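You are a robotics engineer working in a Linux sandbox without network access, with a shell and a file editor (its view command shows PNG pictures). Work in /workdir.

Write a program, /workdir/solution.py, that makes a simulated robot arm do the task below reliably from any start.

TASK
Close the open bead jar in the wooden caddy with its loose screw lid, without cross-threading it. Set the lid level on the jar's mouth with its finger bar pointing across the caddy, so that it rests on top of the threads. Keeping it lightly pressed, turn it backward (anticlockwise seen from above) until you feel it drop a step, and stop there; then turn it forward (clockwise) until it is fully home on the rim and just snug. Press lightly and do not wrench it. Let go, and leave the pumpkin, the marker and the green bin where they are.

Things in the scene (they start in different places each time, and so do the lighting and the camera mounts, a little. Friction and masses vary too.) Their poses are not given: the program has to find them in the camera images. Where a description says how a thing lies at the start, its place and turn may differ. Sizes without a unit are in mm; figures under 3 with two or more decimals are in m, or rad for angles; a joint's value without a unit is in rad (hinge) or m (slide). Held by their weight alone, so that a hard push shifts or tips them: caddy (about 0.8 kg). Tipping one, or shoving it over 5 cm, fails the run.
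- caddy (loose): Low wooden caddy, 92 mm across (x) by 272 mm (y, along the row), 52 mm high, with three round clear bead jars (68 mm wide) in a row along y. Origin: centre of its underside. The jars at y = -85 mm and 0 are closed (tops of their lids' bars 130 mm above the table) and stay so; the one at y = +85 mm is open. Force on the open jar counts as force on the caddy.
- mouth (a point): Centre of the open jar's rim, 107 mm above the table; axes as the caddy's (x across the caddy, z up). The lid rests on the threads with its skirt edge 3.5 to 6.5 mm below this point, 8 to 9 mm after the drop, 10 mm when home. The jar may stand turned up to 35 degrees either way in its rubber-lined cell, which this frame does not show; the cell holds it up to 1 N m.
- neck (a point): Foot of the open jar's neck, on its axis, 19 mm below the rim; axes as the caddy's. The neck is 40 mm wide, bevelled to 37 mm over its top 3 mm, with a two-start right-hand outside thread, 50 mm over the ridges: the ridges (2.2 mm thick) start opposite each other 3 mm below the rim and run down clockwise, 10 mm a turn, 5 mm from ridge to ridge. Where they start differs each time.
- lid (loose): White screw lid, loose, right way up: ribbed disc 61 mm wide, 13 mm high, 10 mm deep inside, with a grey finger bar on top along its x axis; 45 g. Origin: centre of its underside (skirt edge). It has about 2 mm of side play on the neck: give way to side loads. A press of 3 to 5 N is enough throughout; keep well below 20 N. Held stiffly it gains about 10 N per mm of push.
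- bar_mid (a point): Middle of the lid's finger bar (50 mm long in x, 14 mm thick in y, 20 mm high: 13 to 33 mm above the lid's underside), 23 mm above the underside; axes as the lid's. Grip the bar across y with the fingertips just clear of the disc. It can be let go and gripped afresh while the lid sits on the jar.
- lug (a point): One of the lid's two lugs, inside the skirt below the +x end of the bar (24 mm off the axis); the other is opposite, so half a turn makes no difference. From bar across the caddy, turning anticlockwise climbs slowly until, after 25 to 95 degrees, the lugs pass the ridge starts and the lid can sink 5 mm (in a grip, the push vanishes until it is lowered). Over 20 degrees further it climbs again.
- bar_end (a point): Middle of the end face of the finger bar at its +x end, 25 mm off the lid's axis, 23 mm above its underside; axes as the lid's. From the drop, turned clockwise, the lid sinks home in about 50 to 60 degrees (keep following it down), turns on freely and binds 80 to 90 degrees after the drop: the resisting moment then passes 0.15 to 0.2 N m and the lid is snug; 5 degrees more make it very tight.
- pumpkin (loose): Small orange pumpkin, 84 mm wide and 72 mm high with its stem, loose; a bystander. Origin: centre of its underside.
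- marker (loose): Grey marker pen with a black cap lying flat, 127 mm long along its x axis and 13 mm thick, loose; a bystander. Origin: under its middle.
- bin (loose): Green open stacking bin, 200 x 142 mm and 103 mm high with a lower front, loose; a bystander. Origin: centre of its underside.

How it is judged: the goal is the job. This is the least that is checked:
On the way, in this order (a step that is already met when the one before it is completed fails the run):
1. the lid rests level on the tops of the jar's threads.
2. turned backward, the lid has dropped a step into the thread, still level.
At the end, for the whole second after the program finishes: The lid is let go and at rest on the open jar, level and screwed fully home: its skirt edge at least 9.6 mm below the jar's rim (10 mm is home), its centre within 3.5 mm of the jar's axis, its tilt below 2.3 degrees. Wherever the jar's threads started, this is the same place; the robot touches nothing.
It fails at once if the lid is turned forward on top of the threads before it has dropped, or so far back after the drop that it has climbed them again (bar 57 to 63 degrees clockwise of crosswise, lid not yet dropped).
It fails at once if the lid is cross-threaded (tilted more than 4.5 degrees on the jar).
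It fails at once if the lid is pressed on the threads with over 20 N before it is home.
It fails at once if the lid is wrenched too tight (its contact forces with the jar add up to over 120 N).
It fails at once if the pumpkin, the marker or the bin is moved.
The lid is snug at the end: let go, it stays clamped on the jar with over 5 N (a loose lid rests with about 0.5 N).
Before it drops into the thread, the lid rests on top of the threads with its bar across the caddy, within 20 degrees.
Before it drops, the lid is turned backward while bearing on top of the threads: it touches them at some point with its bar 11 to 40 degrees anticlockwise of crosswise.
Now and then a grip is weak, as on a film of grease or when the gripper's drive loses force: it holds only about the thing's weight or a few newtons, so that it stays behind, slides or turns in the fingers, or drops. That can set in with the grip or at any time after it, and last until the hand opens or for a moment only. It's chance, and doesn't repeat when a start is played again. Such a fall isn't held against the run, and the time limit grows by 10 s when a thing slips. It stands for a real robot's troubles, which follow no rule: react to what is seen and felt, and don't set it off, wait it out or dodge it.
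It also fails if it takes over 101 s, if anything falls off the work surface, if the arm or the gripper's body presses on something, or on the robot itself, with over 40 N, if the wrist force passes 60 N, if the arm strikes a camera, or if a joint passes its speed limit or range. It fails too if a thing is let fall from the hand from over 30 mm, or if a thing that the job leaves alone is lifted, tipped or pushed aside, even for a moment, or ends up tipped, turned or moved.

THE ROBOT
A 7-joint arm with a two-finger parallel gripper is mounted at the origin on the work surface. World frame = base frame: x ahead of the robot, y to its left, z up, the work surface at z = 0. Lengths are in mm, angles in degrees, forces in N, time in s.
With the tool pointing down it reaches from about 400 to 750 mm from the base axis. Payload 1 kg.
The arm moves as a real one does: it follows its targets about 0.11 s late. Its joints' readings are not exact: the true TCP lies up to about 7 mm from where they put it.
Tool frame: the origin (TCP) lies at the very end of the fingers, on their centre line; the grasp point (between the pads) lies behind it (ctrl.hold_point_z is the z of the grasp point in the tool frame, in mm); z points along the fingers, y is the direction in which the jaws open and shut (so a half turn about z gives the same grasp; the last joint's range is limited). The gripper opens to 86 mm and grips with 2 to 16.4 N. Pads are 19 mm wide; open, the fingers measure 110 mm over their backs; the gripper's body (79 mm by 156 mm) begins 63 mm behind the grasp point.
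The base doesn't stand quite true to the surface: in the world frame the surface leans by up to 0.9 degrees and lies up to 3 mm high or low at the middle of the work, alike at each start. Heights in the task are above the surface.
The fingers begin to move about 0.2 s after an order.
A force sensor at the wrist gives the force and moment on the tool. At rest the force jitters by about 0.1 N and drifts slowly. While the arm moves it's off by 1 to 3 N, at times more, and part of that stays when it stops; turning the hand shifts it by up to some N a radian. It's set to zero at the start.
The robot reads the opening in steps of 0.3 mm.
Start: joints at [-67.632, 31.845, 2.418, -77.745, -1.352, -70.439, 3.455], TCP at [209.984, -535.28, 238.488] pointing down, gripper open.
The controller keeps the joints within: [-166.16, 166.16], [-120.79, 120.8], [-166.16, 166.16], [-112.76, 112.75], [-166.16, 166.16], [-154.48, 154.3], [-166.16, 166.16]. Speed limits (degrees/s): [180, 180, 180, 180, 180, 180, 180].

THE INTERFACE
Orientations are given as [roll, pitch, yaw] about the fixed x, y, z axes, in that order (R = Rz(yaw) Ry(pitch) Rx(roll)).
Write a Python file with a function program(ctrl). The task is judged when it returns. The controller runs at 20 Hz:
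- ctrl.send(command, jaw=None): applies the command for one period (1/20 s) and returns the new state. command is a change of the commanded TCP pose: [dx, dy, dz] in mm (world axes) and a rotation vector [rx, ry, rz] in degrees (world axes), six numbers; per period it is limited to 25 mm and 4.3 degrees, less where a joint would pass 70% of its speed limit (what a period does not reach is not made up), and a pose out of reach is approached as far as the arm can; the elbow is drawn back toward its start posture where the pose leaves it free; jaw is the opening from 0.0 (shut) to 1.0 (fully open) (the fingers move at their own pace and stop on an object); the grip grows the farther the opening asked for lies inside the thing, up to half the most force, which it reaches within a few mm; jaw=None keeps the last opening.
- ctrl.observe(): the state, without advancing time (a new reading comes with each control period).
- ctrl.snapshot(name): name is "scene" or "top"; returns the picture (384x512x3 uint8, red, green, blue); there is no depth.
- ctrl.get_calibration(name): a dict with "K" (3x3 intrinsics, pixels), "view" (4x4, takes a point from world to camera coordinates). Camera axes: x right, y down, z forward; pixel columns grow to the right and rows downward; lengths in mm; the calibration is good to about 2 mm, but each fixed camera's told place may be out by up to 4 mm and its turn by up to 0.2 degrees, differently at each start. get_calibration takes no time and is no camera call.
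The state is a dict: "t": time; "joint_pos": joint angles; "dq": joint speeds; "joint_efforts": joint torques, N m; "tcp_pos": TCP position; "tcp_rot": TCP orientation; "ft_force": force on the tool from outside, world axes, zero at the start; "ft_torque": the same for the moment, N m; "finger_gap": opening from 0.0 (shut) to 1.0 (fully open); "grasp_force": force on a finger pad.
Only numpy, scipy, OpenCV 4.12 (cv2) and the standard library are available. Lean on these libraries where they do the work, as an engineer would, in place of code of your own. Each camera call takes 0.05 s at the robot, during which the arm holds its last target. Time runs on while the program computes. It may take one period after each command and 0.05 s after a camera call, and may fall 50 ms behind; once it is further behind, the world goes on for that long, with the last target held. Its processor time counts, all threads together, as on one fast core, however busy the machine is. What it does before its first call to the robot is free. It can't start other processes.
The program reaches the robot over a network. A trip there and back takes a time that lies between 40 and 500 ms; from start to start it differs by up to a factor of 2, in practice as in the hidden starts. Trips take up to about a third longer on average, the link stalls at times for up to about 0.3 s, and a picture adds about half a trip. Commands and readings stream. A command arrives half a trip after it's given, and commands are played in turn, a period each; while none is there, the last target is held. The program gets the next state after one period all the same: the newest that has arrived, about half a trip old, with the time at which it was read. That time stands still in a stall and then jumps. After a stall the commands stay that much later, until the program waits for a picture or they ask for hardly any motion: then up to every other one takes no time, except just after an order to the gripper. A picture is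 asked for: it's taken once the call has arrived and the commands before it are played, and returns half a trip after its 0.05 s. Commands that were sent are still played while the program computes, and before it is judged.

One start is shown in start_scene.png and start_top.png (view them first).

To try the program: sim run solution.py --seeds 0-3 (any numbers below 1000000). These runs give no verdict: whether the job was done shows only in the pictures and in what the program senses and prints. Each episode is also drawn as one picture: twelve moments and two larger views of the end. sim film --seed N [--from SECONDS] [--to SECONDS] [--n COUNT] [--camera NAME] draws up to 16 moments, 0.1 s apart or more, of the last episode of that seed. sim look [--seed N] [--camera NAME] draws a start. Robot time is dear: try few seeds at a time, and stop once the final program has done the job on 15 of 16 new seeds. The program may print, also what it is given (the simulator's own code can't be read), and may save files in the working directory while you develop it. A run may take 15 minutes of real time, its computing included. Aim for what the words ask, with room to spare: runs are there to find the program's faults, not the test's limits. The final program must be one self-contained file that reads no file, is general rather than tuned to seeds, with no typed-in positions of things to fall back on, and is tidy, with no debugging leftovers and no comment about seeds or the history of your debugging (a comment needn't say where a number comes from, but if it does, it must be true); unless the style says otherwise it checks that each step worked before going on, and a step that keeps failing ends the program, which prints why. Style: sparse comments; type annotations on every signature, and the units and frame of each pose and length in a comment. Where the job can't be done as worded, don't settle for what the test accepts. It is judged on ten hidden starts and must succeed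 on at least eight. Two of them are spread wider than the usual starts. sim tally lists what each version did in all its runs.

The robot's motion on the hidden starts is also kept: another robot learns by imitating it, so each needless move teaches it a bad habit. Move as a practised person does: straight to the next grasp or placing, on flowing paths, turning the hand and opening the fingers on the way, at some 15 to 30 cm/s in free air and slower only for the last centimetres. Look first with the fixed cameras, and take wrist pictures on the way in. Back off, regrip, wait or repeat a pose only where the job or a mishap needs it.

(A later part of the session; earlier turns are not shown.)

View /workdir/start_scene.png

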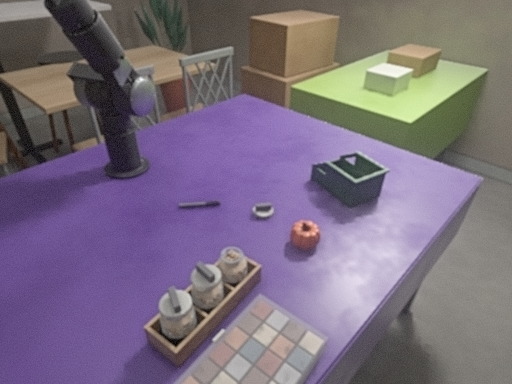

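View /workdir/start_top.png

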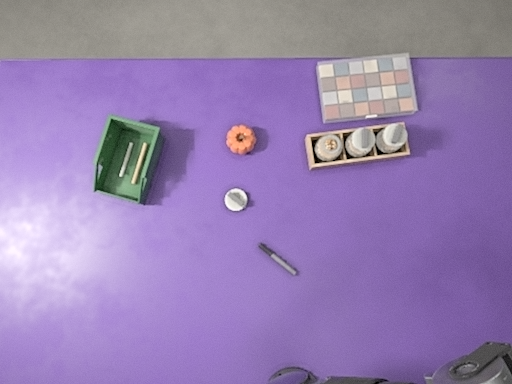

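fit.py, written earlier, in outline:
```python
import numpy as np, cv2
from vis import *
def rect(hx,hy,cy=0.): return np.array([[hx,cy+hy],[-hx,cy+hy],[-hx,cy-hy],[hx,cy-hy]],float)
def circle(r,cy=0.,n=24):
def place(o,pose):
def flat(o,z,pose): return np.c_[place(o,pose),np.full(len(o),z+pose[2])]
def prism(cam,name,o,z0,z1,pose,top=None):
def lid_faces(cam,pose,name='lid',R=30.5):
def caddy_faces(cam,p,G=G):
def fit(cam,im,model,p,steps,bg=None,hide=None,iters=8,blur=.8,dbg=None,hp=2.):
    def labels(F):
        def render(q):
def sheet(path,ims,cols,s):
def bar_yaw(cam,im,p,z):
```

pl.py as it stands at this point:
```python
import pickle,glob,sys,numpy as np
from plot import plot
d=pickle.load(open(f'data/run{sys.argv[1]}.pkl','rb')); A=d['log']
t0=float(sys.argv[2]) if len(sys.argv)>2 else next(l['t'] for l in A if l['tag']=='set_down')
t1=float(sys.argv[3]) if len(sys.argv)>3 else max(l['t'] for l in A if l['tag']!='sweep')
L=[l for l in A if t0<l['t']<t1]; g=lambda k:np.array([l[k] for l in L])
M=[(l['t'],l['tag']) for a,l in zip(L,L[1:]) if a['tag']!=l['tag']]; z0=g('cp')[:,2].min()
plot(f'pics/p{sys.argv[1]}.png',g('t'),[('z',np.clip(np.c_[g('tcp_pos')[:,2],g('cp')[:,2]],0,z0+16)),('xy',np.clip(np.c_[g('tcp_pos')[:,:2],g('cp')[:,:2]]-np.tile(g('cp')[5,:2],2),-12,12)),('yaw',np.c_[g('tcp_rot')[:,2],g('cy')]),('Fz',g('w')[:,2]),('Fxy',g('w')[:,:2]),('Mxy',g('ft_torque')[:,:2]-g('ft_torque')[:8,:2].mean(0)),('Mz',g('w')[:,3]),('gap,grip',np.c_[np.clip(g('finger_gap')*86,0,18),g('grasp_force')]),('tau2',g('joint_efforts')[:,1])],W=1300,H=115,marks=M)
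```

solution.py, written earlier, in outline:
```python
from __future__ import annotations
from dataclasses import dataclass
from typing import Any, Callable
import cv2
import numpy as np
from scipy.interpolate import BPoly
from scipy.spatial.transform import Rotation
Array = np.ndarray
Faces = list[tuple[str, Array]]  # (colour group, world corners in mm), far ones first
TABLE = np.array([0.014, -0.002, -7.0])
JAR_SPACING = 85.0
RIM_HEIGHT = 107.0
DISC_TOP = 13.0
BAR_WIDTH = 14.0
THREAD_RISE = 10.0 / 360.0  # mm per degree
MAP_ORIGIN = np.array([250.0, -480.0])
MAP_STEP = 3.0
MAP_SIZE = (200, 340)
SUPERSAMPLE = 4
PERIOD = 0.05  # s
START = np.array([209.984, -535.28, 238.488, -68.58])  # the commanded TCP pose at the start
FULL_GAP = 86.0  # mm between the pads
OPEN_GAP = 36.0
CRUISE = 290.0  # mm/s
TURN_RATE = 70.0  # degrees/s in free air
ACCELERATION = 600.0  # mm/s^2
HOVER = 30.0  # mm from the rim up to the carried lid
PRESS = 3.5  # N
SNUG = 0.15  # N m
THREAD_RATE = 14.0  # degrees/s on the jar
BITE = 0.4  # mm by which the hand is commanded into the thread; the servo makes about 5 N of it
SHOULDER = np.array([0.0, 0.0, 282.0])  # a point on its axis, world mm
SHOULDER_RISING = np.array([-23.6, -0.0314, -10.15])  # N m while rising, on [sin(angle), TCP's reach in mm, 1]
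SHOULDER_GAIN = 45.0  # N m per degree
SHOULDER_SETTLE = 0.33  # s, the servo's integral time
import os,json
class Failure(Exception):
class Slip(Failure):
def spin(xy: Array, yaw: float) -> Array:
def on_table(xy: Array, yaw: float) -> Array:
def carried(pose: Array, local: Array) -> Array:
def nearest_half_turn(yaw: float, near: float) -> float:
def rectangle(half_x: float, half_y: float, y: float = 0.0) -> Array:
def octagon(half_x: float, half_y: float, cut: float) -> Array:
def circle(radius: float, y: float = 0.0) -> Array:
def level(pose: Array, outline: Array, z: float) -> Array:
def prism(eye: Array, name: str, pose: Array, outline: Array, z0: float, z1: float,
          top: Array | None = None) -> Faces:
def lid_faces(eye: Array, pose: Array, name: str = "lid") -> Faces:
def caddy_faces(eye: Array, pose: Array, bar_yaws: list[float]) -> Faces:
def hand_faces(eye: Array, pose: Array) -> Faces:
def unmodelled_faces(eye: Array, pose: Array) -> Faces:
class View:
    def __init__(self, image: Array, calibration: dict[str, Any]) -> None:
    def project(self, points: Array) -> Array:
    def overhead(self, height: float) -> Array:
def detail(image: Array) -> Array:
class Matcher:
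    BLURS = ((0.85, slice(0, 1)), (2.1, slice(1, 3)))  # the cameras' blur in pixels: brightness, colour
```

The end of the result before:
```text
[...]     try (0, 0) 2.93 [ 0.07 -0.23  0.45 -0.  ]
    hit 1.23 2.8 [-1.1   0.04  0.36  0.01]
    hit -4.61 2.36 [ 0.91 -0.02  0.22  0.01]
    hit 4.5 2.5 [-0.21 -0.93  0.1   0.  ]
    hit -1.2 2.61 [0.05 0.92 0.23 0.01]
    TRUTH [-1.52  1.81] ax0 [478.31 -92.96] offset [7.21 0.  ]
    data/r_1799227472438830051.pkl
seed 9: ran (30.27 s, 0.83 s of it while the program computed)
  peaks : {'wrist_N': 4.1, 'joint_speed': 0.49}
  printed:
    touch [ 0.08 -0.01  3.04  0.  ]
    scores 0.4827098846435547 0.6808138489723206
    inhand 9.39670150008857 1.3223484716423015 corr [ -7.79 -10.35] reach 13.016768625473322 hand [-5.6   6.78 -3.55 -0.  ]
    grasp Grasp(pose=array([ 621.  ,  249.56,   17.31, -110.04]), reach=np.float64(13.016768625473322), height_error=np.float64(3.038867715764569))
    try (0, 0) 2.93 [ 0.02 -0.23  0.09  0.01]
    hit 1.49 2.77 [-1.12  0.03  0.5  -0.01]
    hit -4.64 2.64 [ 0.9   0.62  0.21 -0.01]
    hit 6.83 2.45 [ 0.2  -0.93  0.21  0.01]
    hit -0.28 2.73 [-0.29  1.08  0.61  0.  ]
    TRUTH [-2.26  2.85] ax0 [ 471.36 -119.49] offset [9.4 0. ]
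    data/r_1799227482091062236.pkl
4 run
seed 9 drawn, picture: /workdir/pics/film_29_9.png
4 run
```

```bash
cd /workdir; cat > th.py <<'E'
import pickle,sys,numpy as np,cv2
import solution as P
from fit import sheet
np.set_printoptions(precision=2,suppress=True,linewidth=220)
ims=[]; ref=P.Matcher.refine
def refine(m,*a,**k):
    p=ref(m,*a,**k); I=cv2.resize(cv2.cvtColor(m.picture.astype(np.uint8),cv2.COLOR_YCrCb2RGB),None,fx=8,fy=8,interpolation=cv2.INTER_CUBIC)
    L=cv2.resize(m._draw(m.shape(m.view.eye,p)),None,fx=2,fy=2,interpolation=0); J=I.copy(); J[(L!=np.roll(L,1,0))|(L!=np.roll(L,1,1))]=(255,255,0)
    J[cv2.resize(m.keep,None,fx=8,fy=8,interpolation=0)<.5]//=2
    m.im=np.hstack([I,J])[40:-20]; P.last=m; return p
P.Matcher.refine=refine
import io,contextlib
for s in sys.argv[1:]:
    d=pickle.load(open(f'data/{s}.pkl','rb')); V=[P.View(p['im'],d['cal'][p['name']]) for p in d['pics']]
    seen=P.survey(V[0],V[1]); print(s,seen.lid,seen.mouth,seen.mouth_in_scene)
    for k in (2,3,4):
        if k>=len(V): ims.append(ims[-1]*0); continue
        st=d['pics'][k]['s']; hand=np.r_[st['tcp_pos'],st['tcp_rot'][2]]-[0,0,2.9,0]
        with contextlib.redirect_stdout(io.StringIO()): l,h=P.sight_held_lid(V[k],seen.backdrop,hand,13.6 if '6' in s else 13.)
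        print('  ',hand,'hand',(h-hand)[:2],'lid',(l-hand)[:2],'in',P.spin((l-h)[:2],-hand[3]),round(P.last.score,2)); ims.append(P.last.im)
sheet('pics/z.png',ims,3,.85)
E
python3 th.py probe3 probe4 probe6 probe9; grep -c . last.log; python3 pl.py 4 11 31
```

View /workdir/pics/z.png

View /workdir/pics/p4.png

View /workdir/pics/film_29_3.png

```text
probe3 [500.96 251.46  -0.52  58.75] [ 552.32 -118.55  107.94    3.75] [ 552.57 -116.7   107.94    3.73]
   [ 550.79 -118.63  172.86    3.73] hand [-3.28  3.98] lid [4.95 1.85] in [ 8.07 -2.66] 0.69
   [ 549.81 -117.95  149.89    3.78] hand [-0.19  4.64] lid [3.08 2.94] in [ 3.15 -1.91] 0.53
probe4 [496.28 338.06  -0.73  22.21] [550.81 -52.33 107.82 -19.33] [550.11 -51.   107.82 -19.19]
   [549.65 -52.71 171.26 -19.44] hand [-8.89  6.74] lid [-2.16  6.03] in [6.59 1.57] 0.63
   [550.25 -52.27 151.24 -19.34] hand [-8.54  8.03] lid [-2.1   6.82] in [6.48 0.98] 0.61
   [562.21 -66.12 151.02  70.67] hand [-6.37  6.3 ] lid [0.75 7.67] in [ 3.65 -6.26] 0.62
probe6 [541.23 115.94   0.35 -31.54] [474.03 -89.56 106.82  -5.64] [475.2  -88.   106.82  -5.74]
   [474.1  -90.52 173.9   -5.75] hand [-3.87  7.11] lid [5.65 4.69] in [ 9.71 -1.45] 0.59
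   [472.38 -89.28 150.14  -5.63] hand [-3.1   5.65] lid [3.52 4.6 ] in [ 6.69 -0.4 ] 0.59
   [476.05 -98.52 150.39  84.31] hand [-2.64  5.99] lid [0.62 7.9 ] in [ 2.23 -3.06] 0.53
probe9 [622.46 249.64   1.25  69.96] [ 471.12 -111.55  106.82   12.69] [ 465.66 -111.44  106.81   12.85]
   [ 467.81 -111.64  171.18   12.65] hand [-8.54  8.73] lid [ 4.8  10.63] in [13.42 -1.07] 0.6
   [ 468.42 -110.93  148.95   12.71] hand [-4.21  6.42] lid [4.74 9.78] in [9.48 1.3 ] 0.68
   [ 471.24 -125.72  150.13  102.62] hand [-6.7   7.26] lid [-2.68 15.09] in [ 6.76 -5.64] 0.68
60
```

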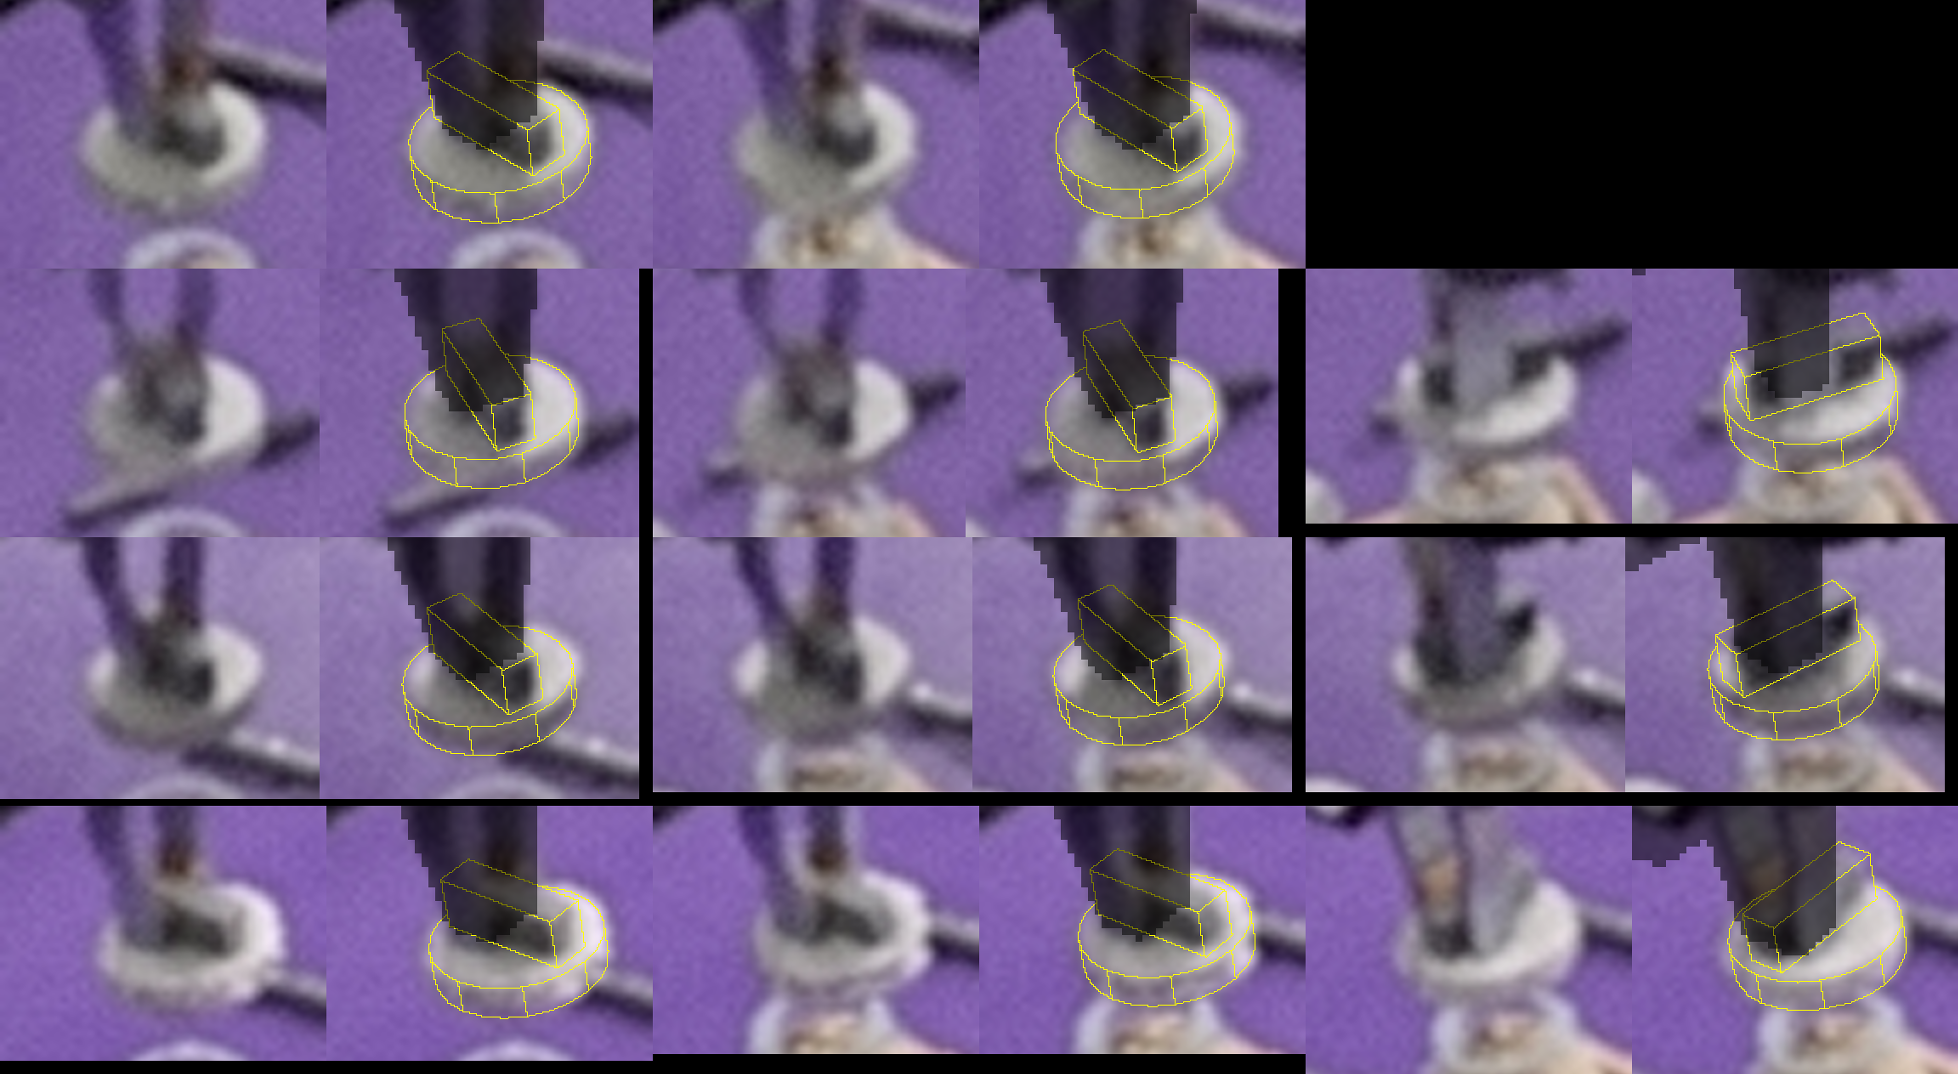

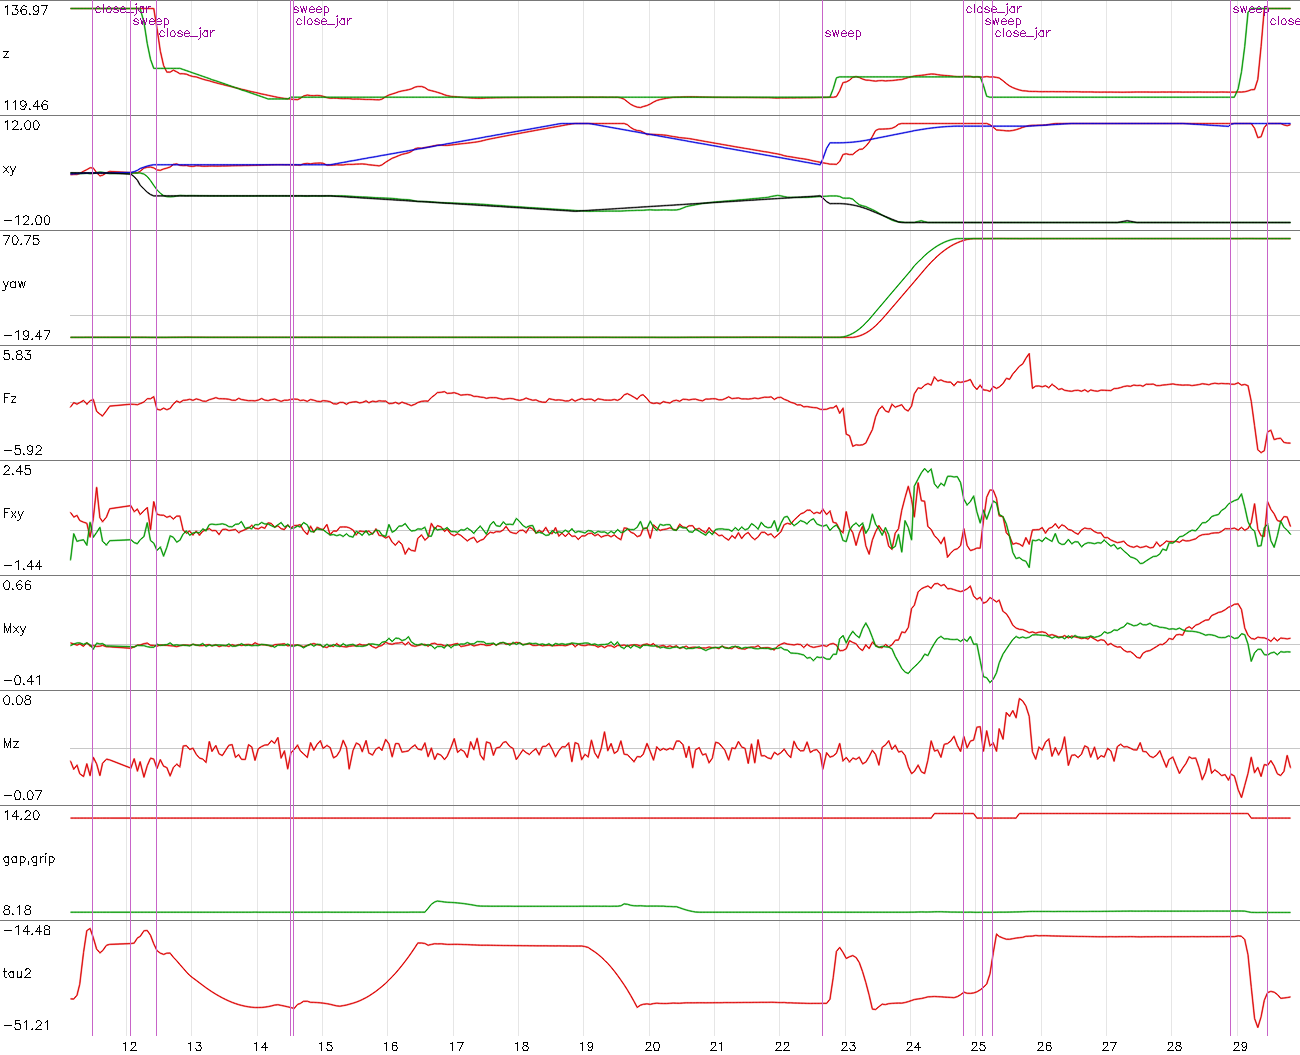

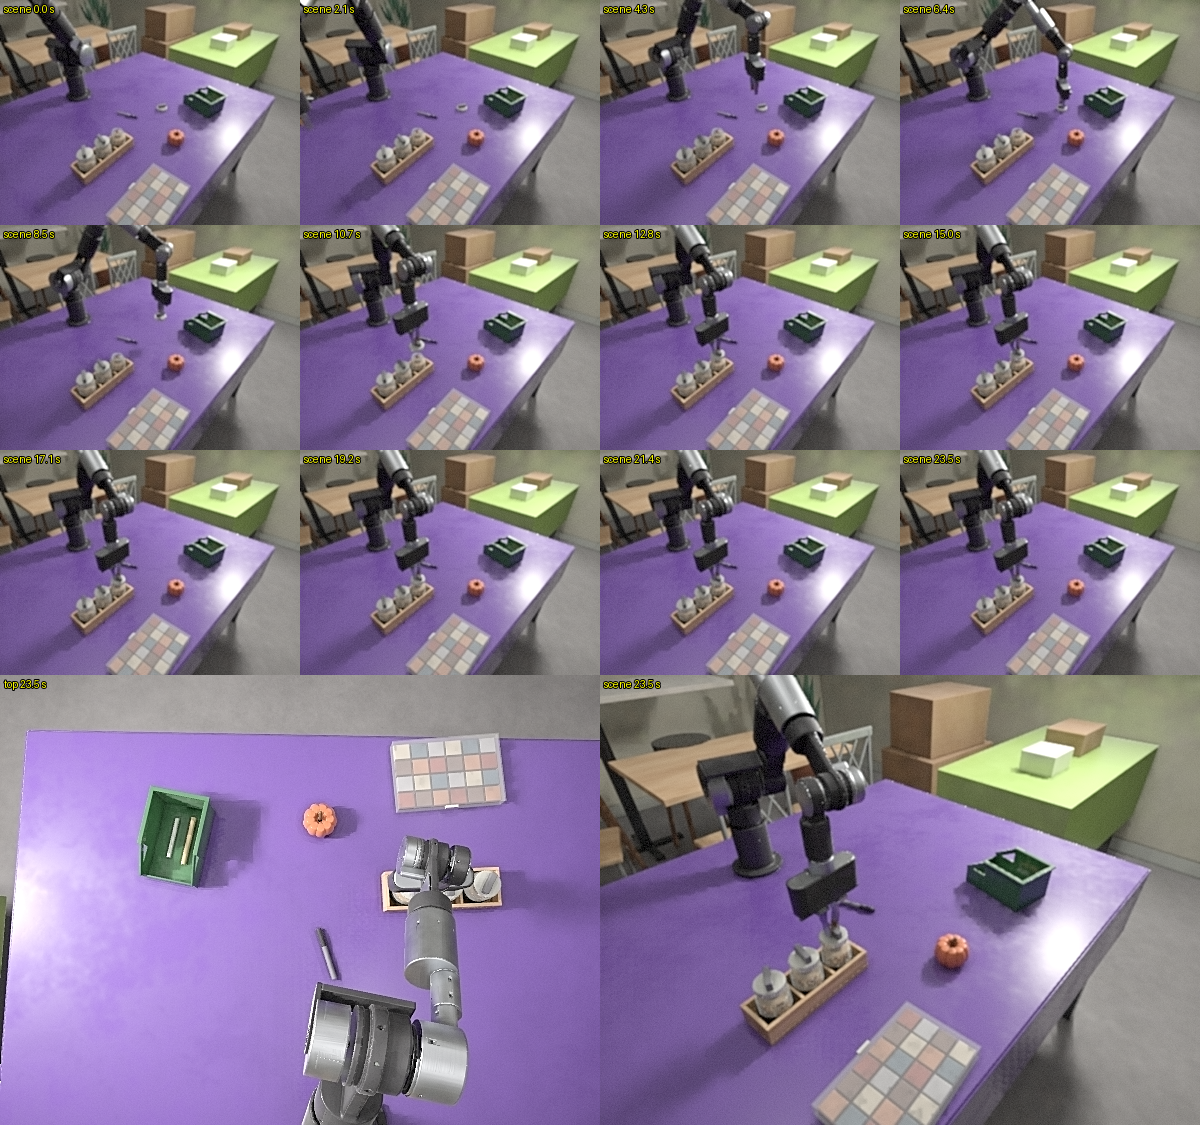

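```bash
cd /workdir; cat > held.py <<'E'
import pickle,glob,numpy as np,cv2,os
import solution as P
def cases():
    if os.path.exists('data/cases.pk'): return pickle.load(open('data/cases.pk','rb'))
    C=[]
    for f,reach in zip(sorted(glob.glob('data/e_*'))[2:],(None,None)):
        d=pickle.load(open(f,'rb')); V=lambda p,n:P.View(p[n],d['cal'][n]); seen=P.survey(V(d['pics'][0],'top'),V(d['pics'][0],'scene')); L=d['log']
        zt=[l for l in L if l['tag']=='touch'][-1]['tcp_pos'][2]; zl=[l for l in L if l['tag']=='lift'][0]['tcp_pos'][2]
        for p in d['pics'][4:]: C.append(dict(run=f[-8:],v=V(p,'scene'),s=p['s'],seen=seen,reach=13+zl-zt,flat=True))
    for n,r in (('firstrun2',13.86),('first3',12.93),('probe3',12.91),('probe4',13.1),('probe6',13.6),('probe9',13.02)):
        d=pickle.load(open(f'data/{n}.pkl','rb')); V=[P.View(p['im'],d['cal'][p['name']]) for p in d['pics']]; seen=P.survey(V[0],V[1])
        for k in range(2,len(V)-(n=='probe4')): C.append(dict(run=n,v=V[k],s=d['pics'][k]['s'],seen=seen,reach=r,flat=False))
    pickle.dump(C,open('data/cases.pk','wb')); return C
if __name__=='__main__':
    from fit import sheet
    ims=[]
    for c in cases()[::2]:
        u=c['v'].project(c['s']['tcp_pos']+[0,4,-8]); I=cv2.getRectSubPix(c['v'].image,(40,36),tuple(u)); Y=cv2.cvtColor(I,cv2.COLOR_RGB2YCrCb).astype(float); g=lambda a:np.repeat(np.clip(a,0,255).astype(np.uint8)[...,None],3,2)
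        ims.append(np.vstack([I,g(Y[...,0]*1.2),g((Y[...,2]-120)*5),g((Y[...,2]-128)/Y[...,0]*550+30)]))
    sheet('pics/z.png',ims,10,5)
E
python3 held.py
```

View /workdir/pics/z.png

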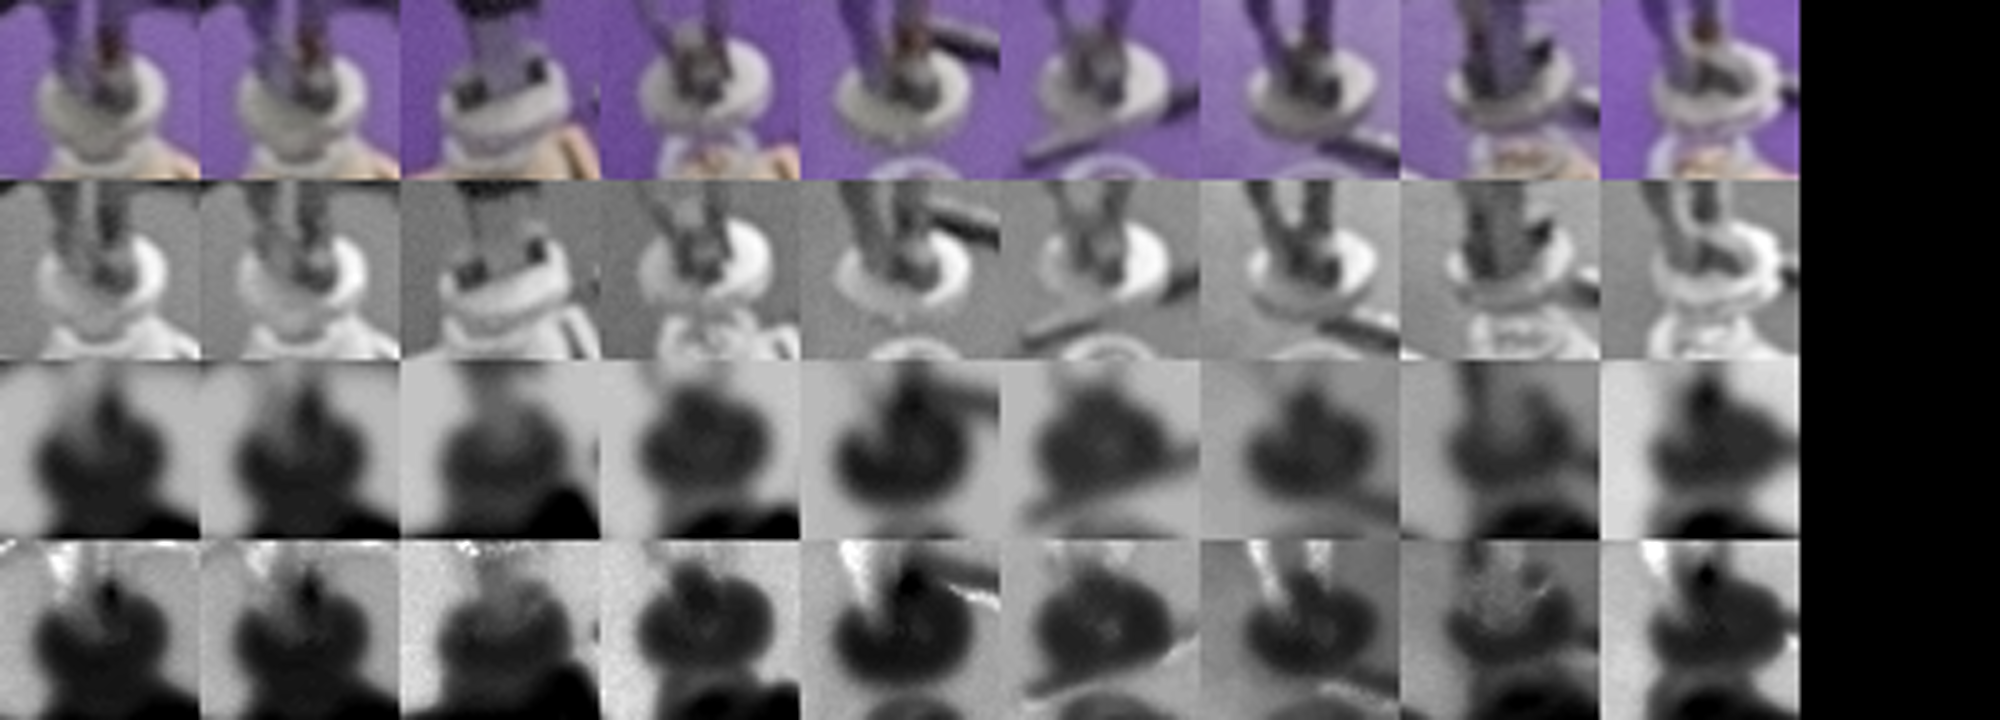

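```bash
cd /workdir; python3 - <<'E'
import pickle,numpy as np
np.set_printoptions(precision=2,suppress=True,linewidth=220)
for s in (6,9):
  L=[l for l in pickle.load(open(f'data/probe{s}.pkl','rb'))['log'] if l['t']>15 and l['t']<20]; w=np.array([l['ft_force'] for l in L]); m=np.array([l['ft_torque'] for l in L])
  print(np.polyfit(m[:,1],w[:,0],1)[0]**-1)
L=[l for l in pickle.load(open(f'data/probe3.pkl','rb'))['log'] if l['t']>12]
w=np.array([l['ft_force'] for l in L]); m=np.array([l['ft_torque'] for l in L]); w0=np.median(w,0); m0=np.median(m,0)
for l,a,b in zip(L,w-w0,(m-m0)*1000):
  if a[2]>.8: print(round(l['t'],2),l['cp'],l['tcp_pos'],a,b,round(l['grasp_force'],1),np.array([(-b[1]-200*a[0])/a[2],(b[0]-200*a[1])/a[2]]))
E
```

```text
-0.14164303636867295
-0.21588016658192785
13.43 [ 550.77 -119.96  122.28] [ 550.99 -120.08  123.46] [0.09 0.01 1.22] [ 13.15 -15.07   4.  ] 8.2 [-1.89  8.9 ]
13.48 [ 550.77 -119.96  122.08] [ 551.08 -120.13  123.44] [-0.    0.08  1.91] [-4.35 27.89 -1.08] 8.2 [-14.44 -10.38]
13.53 [ 550.77 -119.96  122.08] [ 551.12 -120.15  123.43] [-0.35  0.2   2.55] [35.12 56.39  1.65] 8.2 [ 5.62 -1.53]
13.58 [ 550.77 -119.96  122.08] [ 551.16 -120.16  123.4 ] [-0.57  0.37  3.55] [ 53.3  108.91  -6.68] 8.2 [ 1.18 -5.83]
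13.63 [ 550.77 -119.96  122.08] [ 551.2  -120.19  123.39] [-0.6   0.5   4.62] [ 56.92 151.55 -10.61] 8.2 [-6.65 -9.33]
13.68 [ 550.77 -119.96  122.08] [ 551.22 -120.18  123.36] [-0.8   0.59  5.77] [ 89.56 182.75  -0.99] 8.2 [-3.94 -4.85]
13.73 [ 550.77 -119.96  122.08] [ 551.22 -120.19  123.35] [-0.98  0.61  6.31] [ 91.33 225.42   2.73] 8.2 [-4.78 -4.75]
13.78 [ 550.77 -119.96  122.08] [ 551.22 -120.18  123.35] [-1.06  0.59  6.42] [ 96.01 241.3  -18.23] 8.2 [-4.64 -3.45]
13.83 [ 550.75 -119.95  123.58] [ 551.24 -120.18  123.36] [-1.01  0.72  6.46] [109.77 232.75 -27.01] 8.2 [-4.72 -5.41]
13.88 [ 550.72 -119.95  125.7 ] [ 551.26 -120.19  123.36] [-1.04  0.71  6.35] [ 81.45 246.51 -22.9 ] 8.2 [-5.96 -9.43]
13.93 [ 550.71 -119.95  126.08] [ 551.25 -120.18  123.36] [-1.09  0.68  6.43] [ 91.94 248.78 -14.8 ] 8.2 [-4.78 -6.89]
13.98 [ 549.22 -120.05  126.19] [ 551.27 -120.19  123.38] [-1.18  0.54  5.2 ] [ 60.15 236.47 -20.55] 8.2 [ 0.08 -9.38]
14.03 [ 547.78 -120.15  126.28] [ 551.3  -120.21  123.43] [-0.94  0.35  3.3 ] [  4.04 185.78 -14.49] 8.2 [  0.78 -19.91]
14.08 [ 547.78 -120.15  126.28] [ 551.25 -120.2   123.5 ] [-0.18  0.01  1.07] [-53.4    0.26  17.58] 8.2 [ 32.49 -52.47]
15.48 [ 547.78 -120.15  122.08] [ 547.28 -120.12  123.55] [ 0.3  -0.13  1.34] [  6.65 -11.22 -18.7 ] 8.2 [-35.91  24.27]
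15.53 [ 547.78 -120.15  121.88] [ 547.32 -120.19  123.44] [-0.03  0.01  3.7 ] [ 56.1  -21.31   3.47] 8.2 [ 7.65 14.77]
15.58 [ 547.78 -120.15  121.88] [ 547.42 -120.28  123.43] [-0.13  0.23  4.48] [ 76.98 -21.83  16.02] 8.2 [10.47  6.76]
15.63 [ 547.78 -120.15  121.88] [ 547.41 -120.29  123.4 ] [-0.34  0.28  6.29] [96.25 12.61 18.67] 8.2 [8.83 6.52]
15.68 [ 547.78 -120.15  121.88] [ 547.42 -120.3   123.38] [-0.57  0.42  7.62] [122.36  68.94   4.52] 8.2 [5.93 4.96]
15.73 [ 547.78 -120.15  121.88] [ 547.44 -120.29  123.38] [-0.64  0.43  7.82] [152.87 111.28  -7.46] 8.2 [2.1  8.45]
15.78 [ 547.78 -120.15  121.88] [ 547.54 -120.38  123.38] [-0.44  0.37  7.74] [127.78  83.71  -2.7 ] 8.2 [0.53 6.92]
15.83 [ 547.78 -120.15  121.88] [ 547.55 -120.4   123.38] [-0.5   0.39  7.85] [133.53 102.02   2.17] 8.2 [-0.28  7.03]
15.88 [ 547.75 -120.15  123.38] [ 547.54 -120.39  123.37] [-0.61  0.37  7.88] [118.37 101.75  -0.55] 8.2 [2.69 5.64]
15.93 [ 547.73 -120.15  125.5 ] [ 547.54 -120.39  123.37] [-0.69  0.41  8.02] [126.95  91.79   5.9 ] 8.2 [5.66 5.58]
15.98 [ 547.72 -120.15  125.88] [ 547.55 -120.39  123.38] [-0.6   0.3   7.96] [127.17  93.17  17.52] 8.2 [3.48 8.34]
16.03 [ 549.21 -120.05  125.98] [ 547.56 -120.39  123.4 ] [-0.77  0.26  6.93] [ 88.19 119.16 -16.72] 8.2 [5.17 5.36]
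16.08 [ 552.07 -119.87  126.17] [ 547.76 -120.49  123.44] [-0.25 -0.    4.73] [44.11 45.57  7.57] 8.2 [0.88 9.43]
16.13 [ 553.76 -119.76  126.28] [ 547.75 -120.48  123.47] [ 0.46 -0.37  2.95] [-26.64 -84.63  15.84] 8.2 [-2.69 16.09]
16.18 [ 553.76 -119.76  126.28] [ 547.5  -120.32  123.59] [ 0.66 -0.8   0.82] [-47.08 -62.08  -8.72] 8.2 [-83.87 138.25]
17.03 [ 553.76 -119.76  124.28] [ 552.84 -119.82  125.2 ] [-1.5   0.02  1.1 ] [-41.94 314.74  -7.13] 8.2 [-14.06 -42.59]
17.08 [ 553.76 -119.76  124.08] [ 553.16 -119.81  124.99] [-1.08  0.25  1.34] [-15.54 293.53  18.09] 8.2 [-58.38 -48.37]
17.13 [ 553.76 -119.76  123.88] [ 553.43 -119.77  124.9 ] [-1.06  0.08  1.63] [-33.   309.67  -5.28] 8.2 [-59.76 -30.21]
17.18 [ 553.76 -119.76  123.88] [ 553.44 -119.77  124.84] [-1.14  0.23  2.17] [-15.98 360.94  -3.72] 8.2 [-61.03 -28.16]
17.23 [ 553.76 -119.76  123.88] [ 553.52 -119.79  124.72] [-1.11  0.08  2.3 ] [  1.49 368.29  -0.1 ] 8.2 [-63.96  -6.56]
17.28 [ 553.76 -119.76  123.88] [ 553.69 -119.81  124.51] [-1.05 -0.    2.09] [-13.39 353.78   4.86] 8.2 [-68.46  -6.41]
17.33 [ 553.76 -119.76  123.88] [ 553.84 -119.81  124.3 ] [-1.07  0.    2.39] [-16.07 332.22  -8.04] 8.2 [-49.61  -6.72]
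17.38 [ 553.76 -119.76  123.88] [ 553.9  -119.82  124.2 ] [-1.15  0.08  2.65] [-11.71 311.12 -12.64] 8.2 [-31.03 -10.79]
17.43 [ 553.76 -119.76  123.88] [ 553.89 -119.82  124.17] [-1.2   0.17  2.87] [ -0.6  301.98  -1.41] 8.2 [-21.74 -11.9 ]
17.48 [ 553.74 -119.76  125.38] [ 553.87 -119.82  124.15] [-1.13  0.13  3.  ] [-10.26 297.2    5.51] 8.2 [-23.78 -12.23]
17.53 [ 553.71 -119.75  127.5 ] [ 553.86 -119.83  124.12] [-1.11  0.13  3.08] [-20.26 314.89 -12.28] 8.2 [-29.87 -14.84]
17.58 [ 553.71 -119.75  127.88] [ 553.86 -119.82  124.12] [-1.09  0.16  3.05] [-10.62 299.52   3.01] 8.2 [-26.77 -14.09]
17.63 [ 552.42 -119.09  127.48] [ 553.86 -119.83  124.15] [-1.3   0.05  2.51] [-37.68 366.92   2.77] 8.2 [-42.48 -18.89]
17.68 [ 549.99 -117.82  126.72] [ 553.91 -119.82  124.23] [-1.11  0.07  1.68] [-28.13 323.29  13.36] 8.2 [-60.75 -24.92]
19.23 [ 548.58 -117.09  121.88] [ 549.14 -117.23  124.22] [-0.48 -0.2   2.01] [ 8.77 34.55  6.18] 8.2 [30.84 23.87]
19.28 [ 548.58 -117.09  121.68] [ 549.55 -117.42  124.12] [-0.15 -0.15  3.22] [ 18.56 -86.52   0.44] 8.2 [36.05 15.15]
19.33 [ 548.58 -117.09  121.68] [ 549.66 -117.53  124.09] [ 0.06 -0.24  3.54] [ 14.64 -87.98 -15.69] 8.2 [21.71 17.49]
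19.38 [ 548.58 -117.09  121.68] [ 549.65 -117.64  123.93] [-0.25 -0.4   4.41] [-13.07 -23.92   4.02] 8.2 [16.59 15.06]
19.43 [ 548.58 -117.09  121.68] [ 549.5  -117.73  123.52] [-0.54 -0.25  4.58] [-4.16 -0.26 -6.09] 8.2 [23.81 10.11]
19.48 [ 548.58 -117.09  121.68] [ 549.53 -117.78  123.37] [-0.13 -0.23  5.49] [10.15 40.08 -4.23] 8.2 [-2.4  10.36]
19.53 [ 548.58 -117.09  121.68] [ 549.52 -117.8   123.35] [-0.47 -0.15  7.03] [  2.48  34.84 -14.47] 8.2 [8.4  4.55]
19.58 [ 548.58 -117.09  121.68] [ 549.53 -117.79  123.35] [-0.44 -0.01  6.94] [ 7.18 33.83 -5.64] 8.2 [7.76 1.2 ]
19.63 [ 548.56 -117.09  123.18] [ 549.52 -117.8   123.34] [-0.42 -0.05  7.12] [17.18 37.55 -1.69] 8.2 [6.49 3.85]
19.68 [ 548.53 -117.09  125.3 ] [ 549.52 -117.8   123.35] [-0.37 -0.05  7.12] [ 22.65  22.82 -19.72] 8.2 [7.25 4.56]
19.73 [ 548.52 -117.09  125.68] [ 549.53 -117.8   123.35] [-0.37 -0.06  7.16] [ 18.06  11.57 -14.99] 8.2 [8.64 4.14]
19.78 [ 548.64 -118.57  125.83] [ 549.53 -117.8   123.36] [-0.25 -0.18  6.98] [ 4.64  7.92 -1.02] 8.2 [6.15 5.76]
19.83 [ 548.85 -121.41  126.12] [ 549.51 -117.78  123.35] [ 0.07 -0.29  6.73] [ -9.61 -38.55 -15.06] 8.2 [3.55 7.16]
19.88 [ 548.97 -123.08  126.28] [ 549.48 -117.78  123.37] [ 0.92 -0.38  6.06] [ -52.11 -223.6   -20.12] 8.2 [6.63 4.07]
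19.93 [ 548.97 -123.08  126.28] [ 549.28 -117.76  123.37] [ 0.89 -0.52  5.78] [ -63.45 -295.32  -27.97] 8.2 [20.21  6.97]
19.98 [ 548.97 -123.08  126.28] [ 548.67 -117.69  123.34] [ 0.92 -0.27  5.96] [ -83.2  -269.97   -5.69] 8.2 [14.54 -4.92]
20.03 [ 548.97 -123.08  126.28] [ 548.16 -117.81  123.36] [0.55 0.92 4.74] [ 101.45 -236.95   -6.78] 8.2 [ 26.78 -17.24]
20.08 [ 548.97 -123.08  126.28] [ 547.92 -118.87  123.39] [1.25 0.7  2.14] [  94.97 -262.2    -5.49] 8.2 [  5.57 -21.28]
21.48 [ 548.97 -123.08  121.48] [ 549.83 -124.04  123.79] [0.27 0.4  2.44] [50.49 13.89 -1.44] 8.2 [-27.75 -11.87]
21.53 [ 548.97 -123.08  121.28] [ 550.02 -124.13  123.84] [-0.04  0.23  2.13] [50.97 35.13 -1.26] 8.2 [-12.7    2.52]
21.57 [ 548.97 -123.08  121.08] [ 550.07 -124.16  123.77] [-0.21  0.48  3.8 ] [ 88.75 141.35  -4.72] 8.2 [-25.94  -2.15]
21.63 [ 548.97 -123.08  120.88] [ 550.24 -124.18  123.62] [-0.23  0.51  3.96] [138.25 131.24  -8.67] 8.2 [-21.48   8.93]
21.68 [ 548.97 -123.08  120.88] [ 550.51 -124.18  123.35] [-0.08  0.75  6.09] [150.17 119.17   9.89] 8.2 [-16.93  -0.02]
21.73 [ 548.97 -123.08  120.88] [ 550.52 -124.21  123.35] [-0.29  0.91  6.08] [215.46 195.66 -13.45] 8.2 [-22.57   5.56]
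21.78 [ 548.97 -123.08  120.88] [ 550.54 -124.22  123.32] [-0.74  1.19  7.68] [246.35 254.83 -12.01] 8.2 [-13.79   1.04]
21.83 [ 548.97 -123.08  120.88] [ 550.63 -124.32  123.32] [-0.72  1.07  7.95] [229.32 222.46 -20.83] 8.2 [-9.87  2.01]
21.88 [ 548.97 -123.08  120.88] [ 550.64 -124.34  123.33] [-0.61  1.38  8.16] [290.84 247.26 -13.89] 8.2 [-15.45   1.81]
21.93 [ 548.97 -123.08  120.88] [ 550.63 -124.32  123.31] [-0.73  1.25  8.21] [274.96 258.76  -6.21] 8.2 [-13.82   3.  ]
21.98 [ 548.95 -123.08  122.38] [ 550.63 -124.34  123.32] [-0.69  1.29  8.06] [276.51 242.98 -10.39] 8.2 [-12.98   2.19]
22.03 [ 548.92 -123.07  124.5 ] [ 550.63 -124.33  123.33] [-0.67  1.43  8.06] [284.65 257.97   3.1 ] 8.2 [-15.38  -0.13]
22.08 [ 548.91 -123.07  124.88] [ 550.64 -124.34  123.32] [-0.65  1.31  7.94] [263.76 233.69   4.65] 8.2 [-13.05   0.1 ]
```

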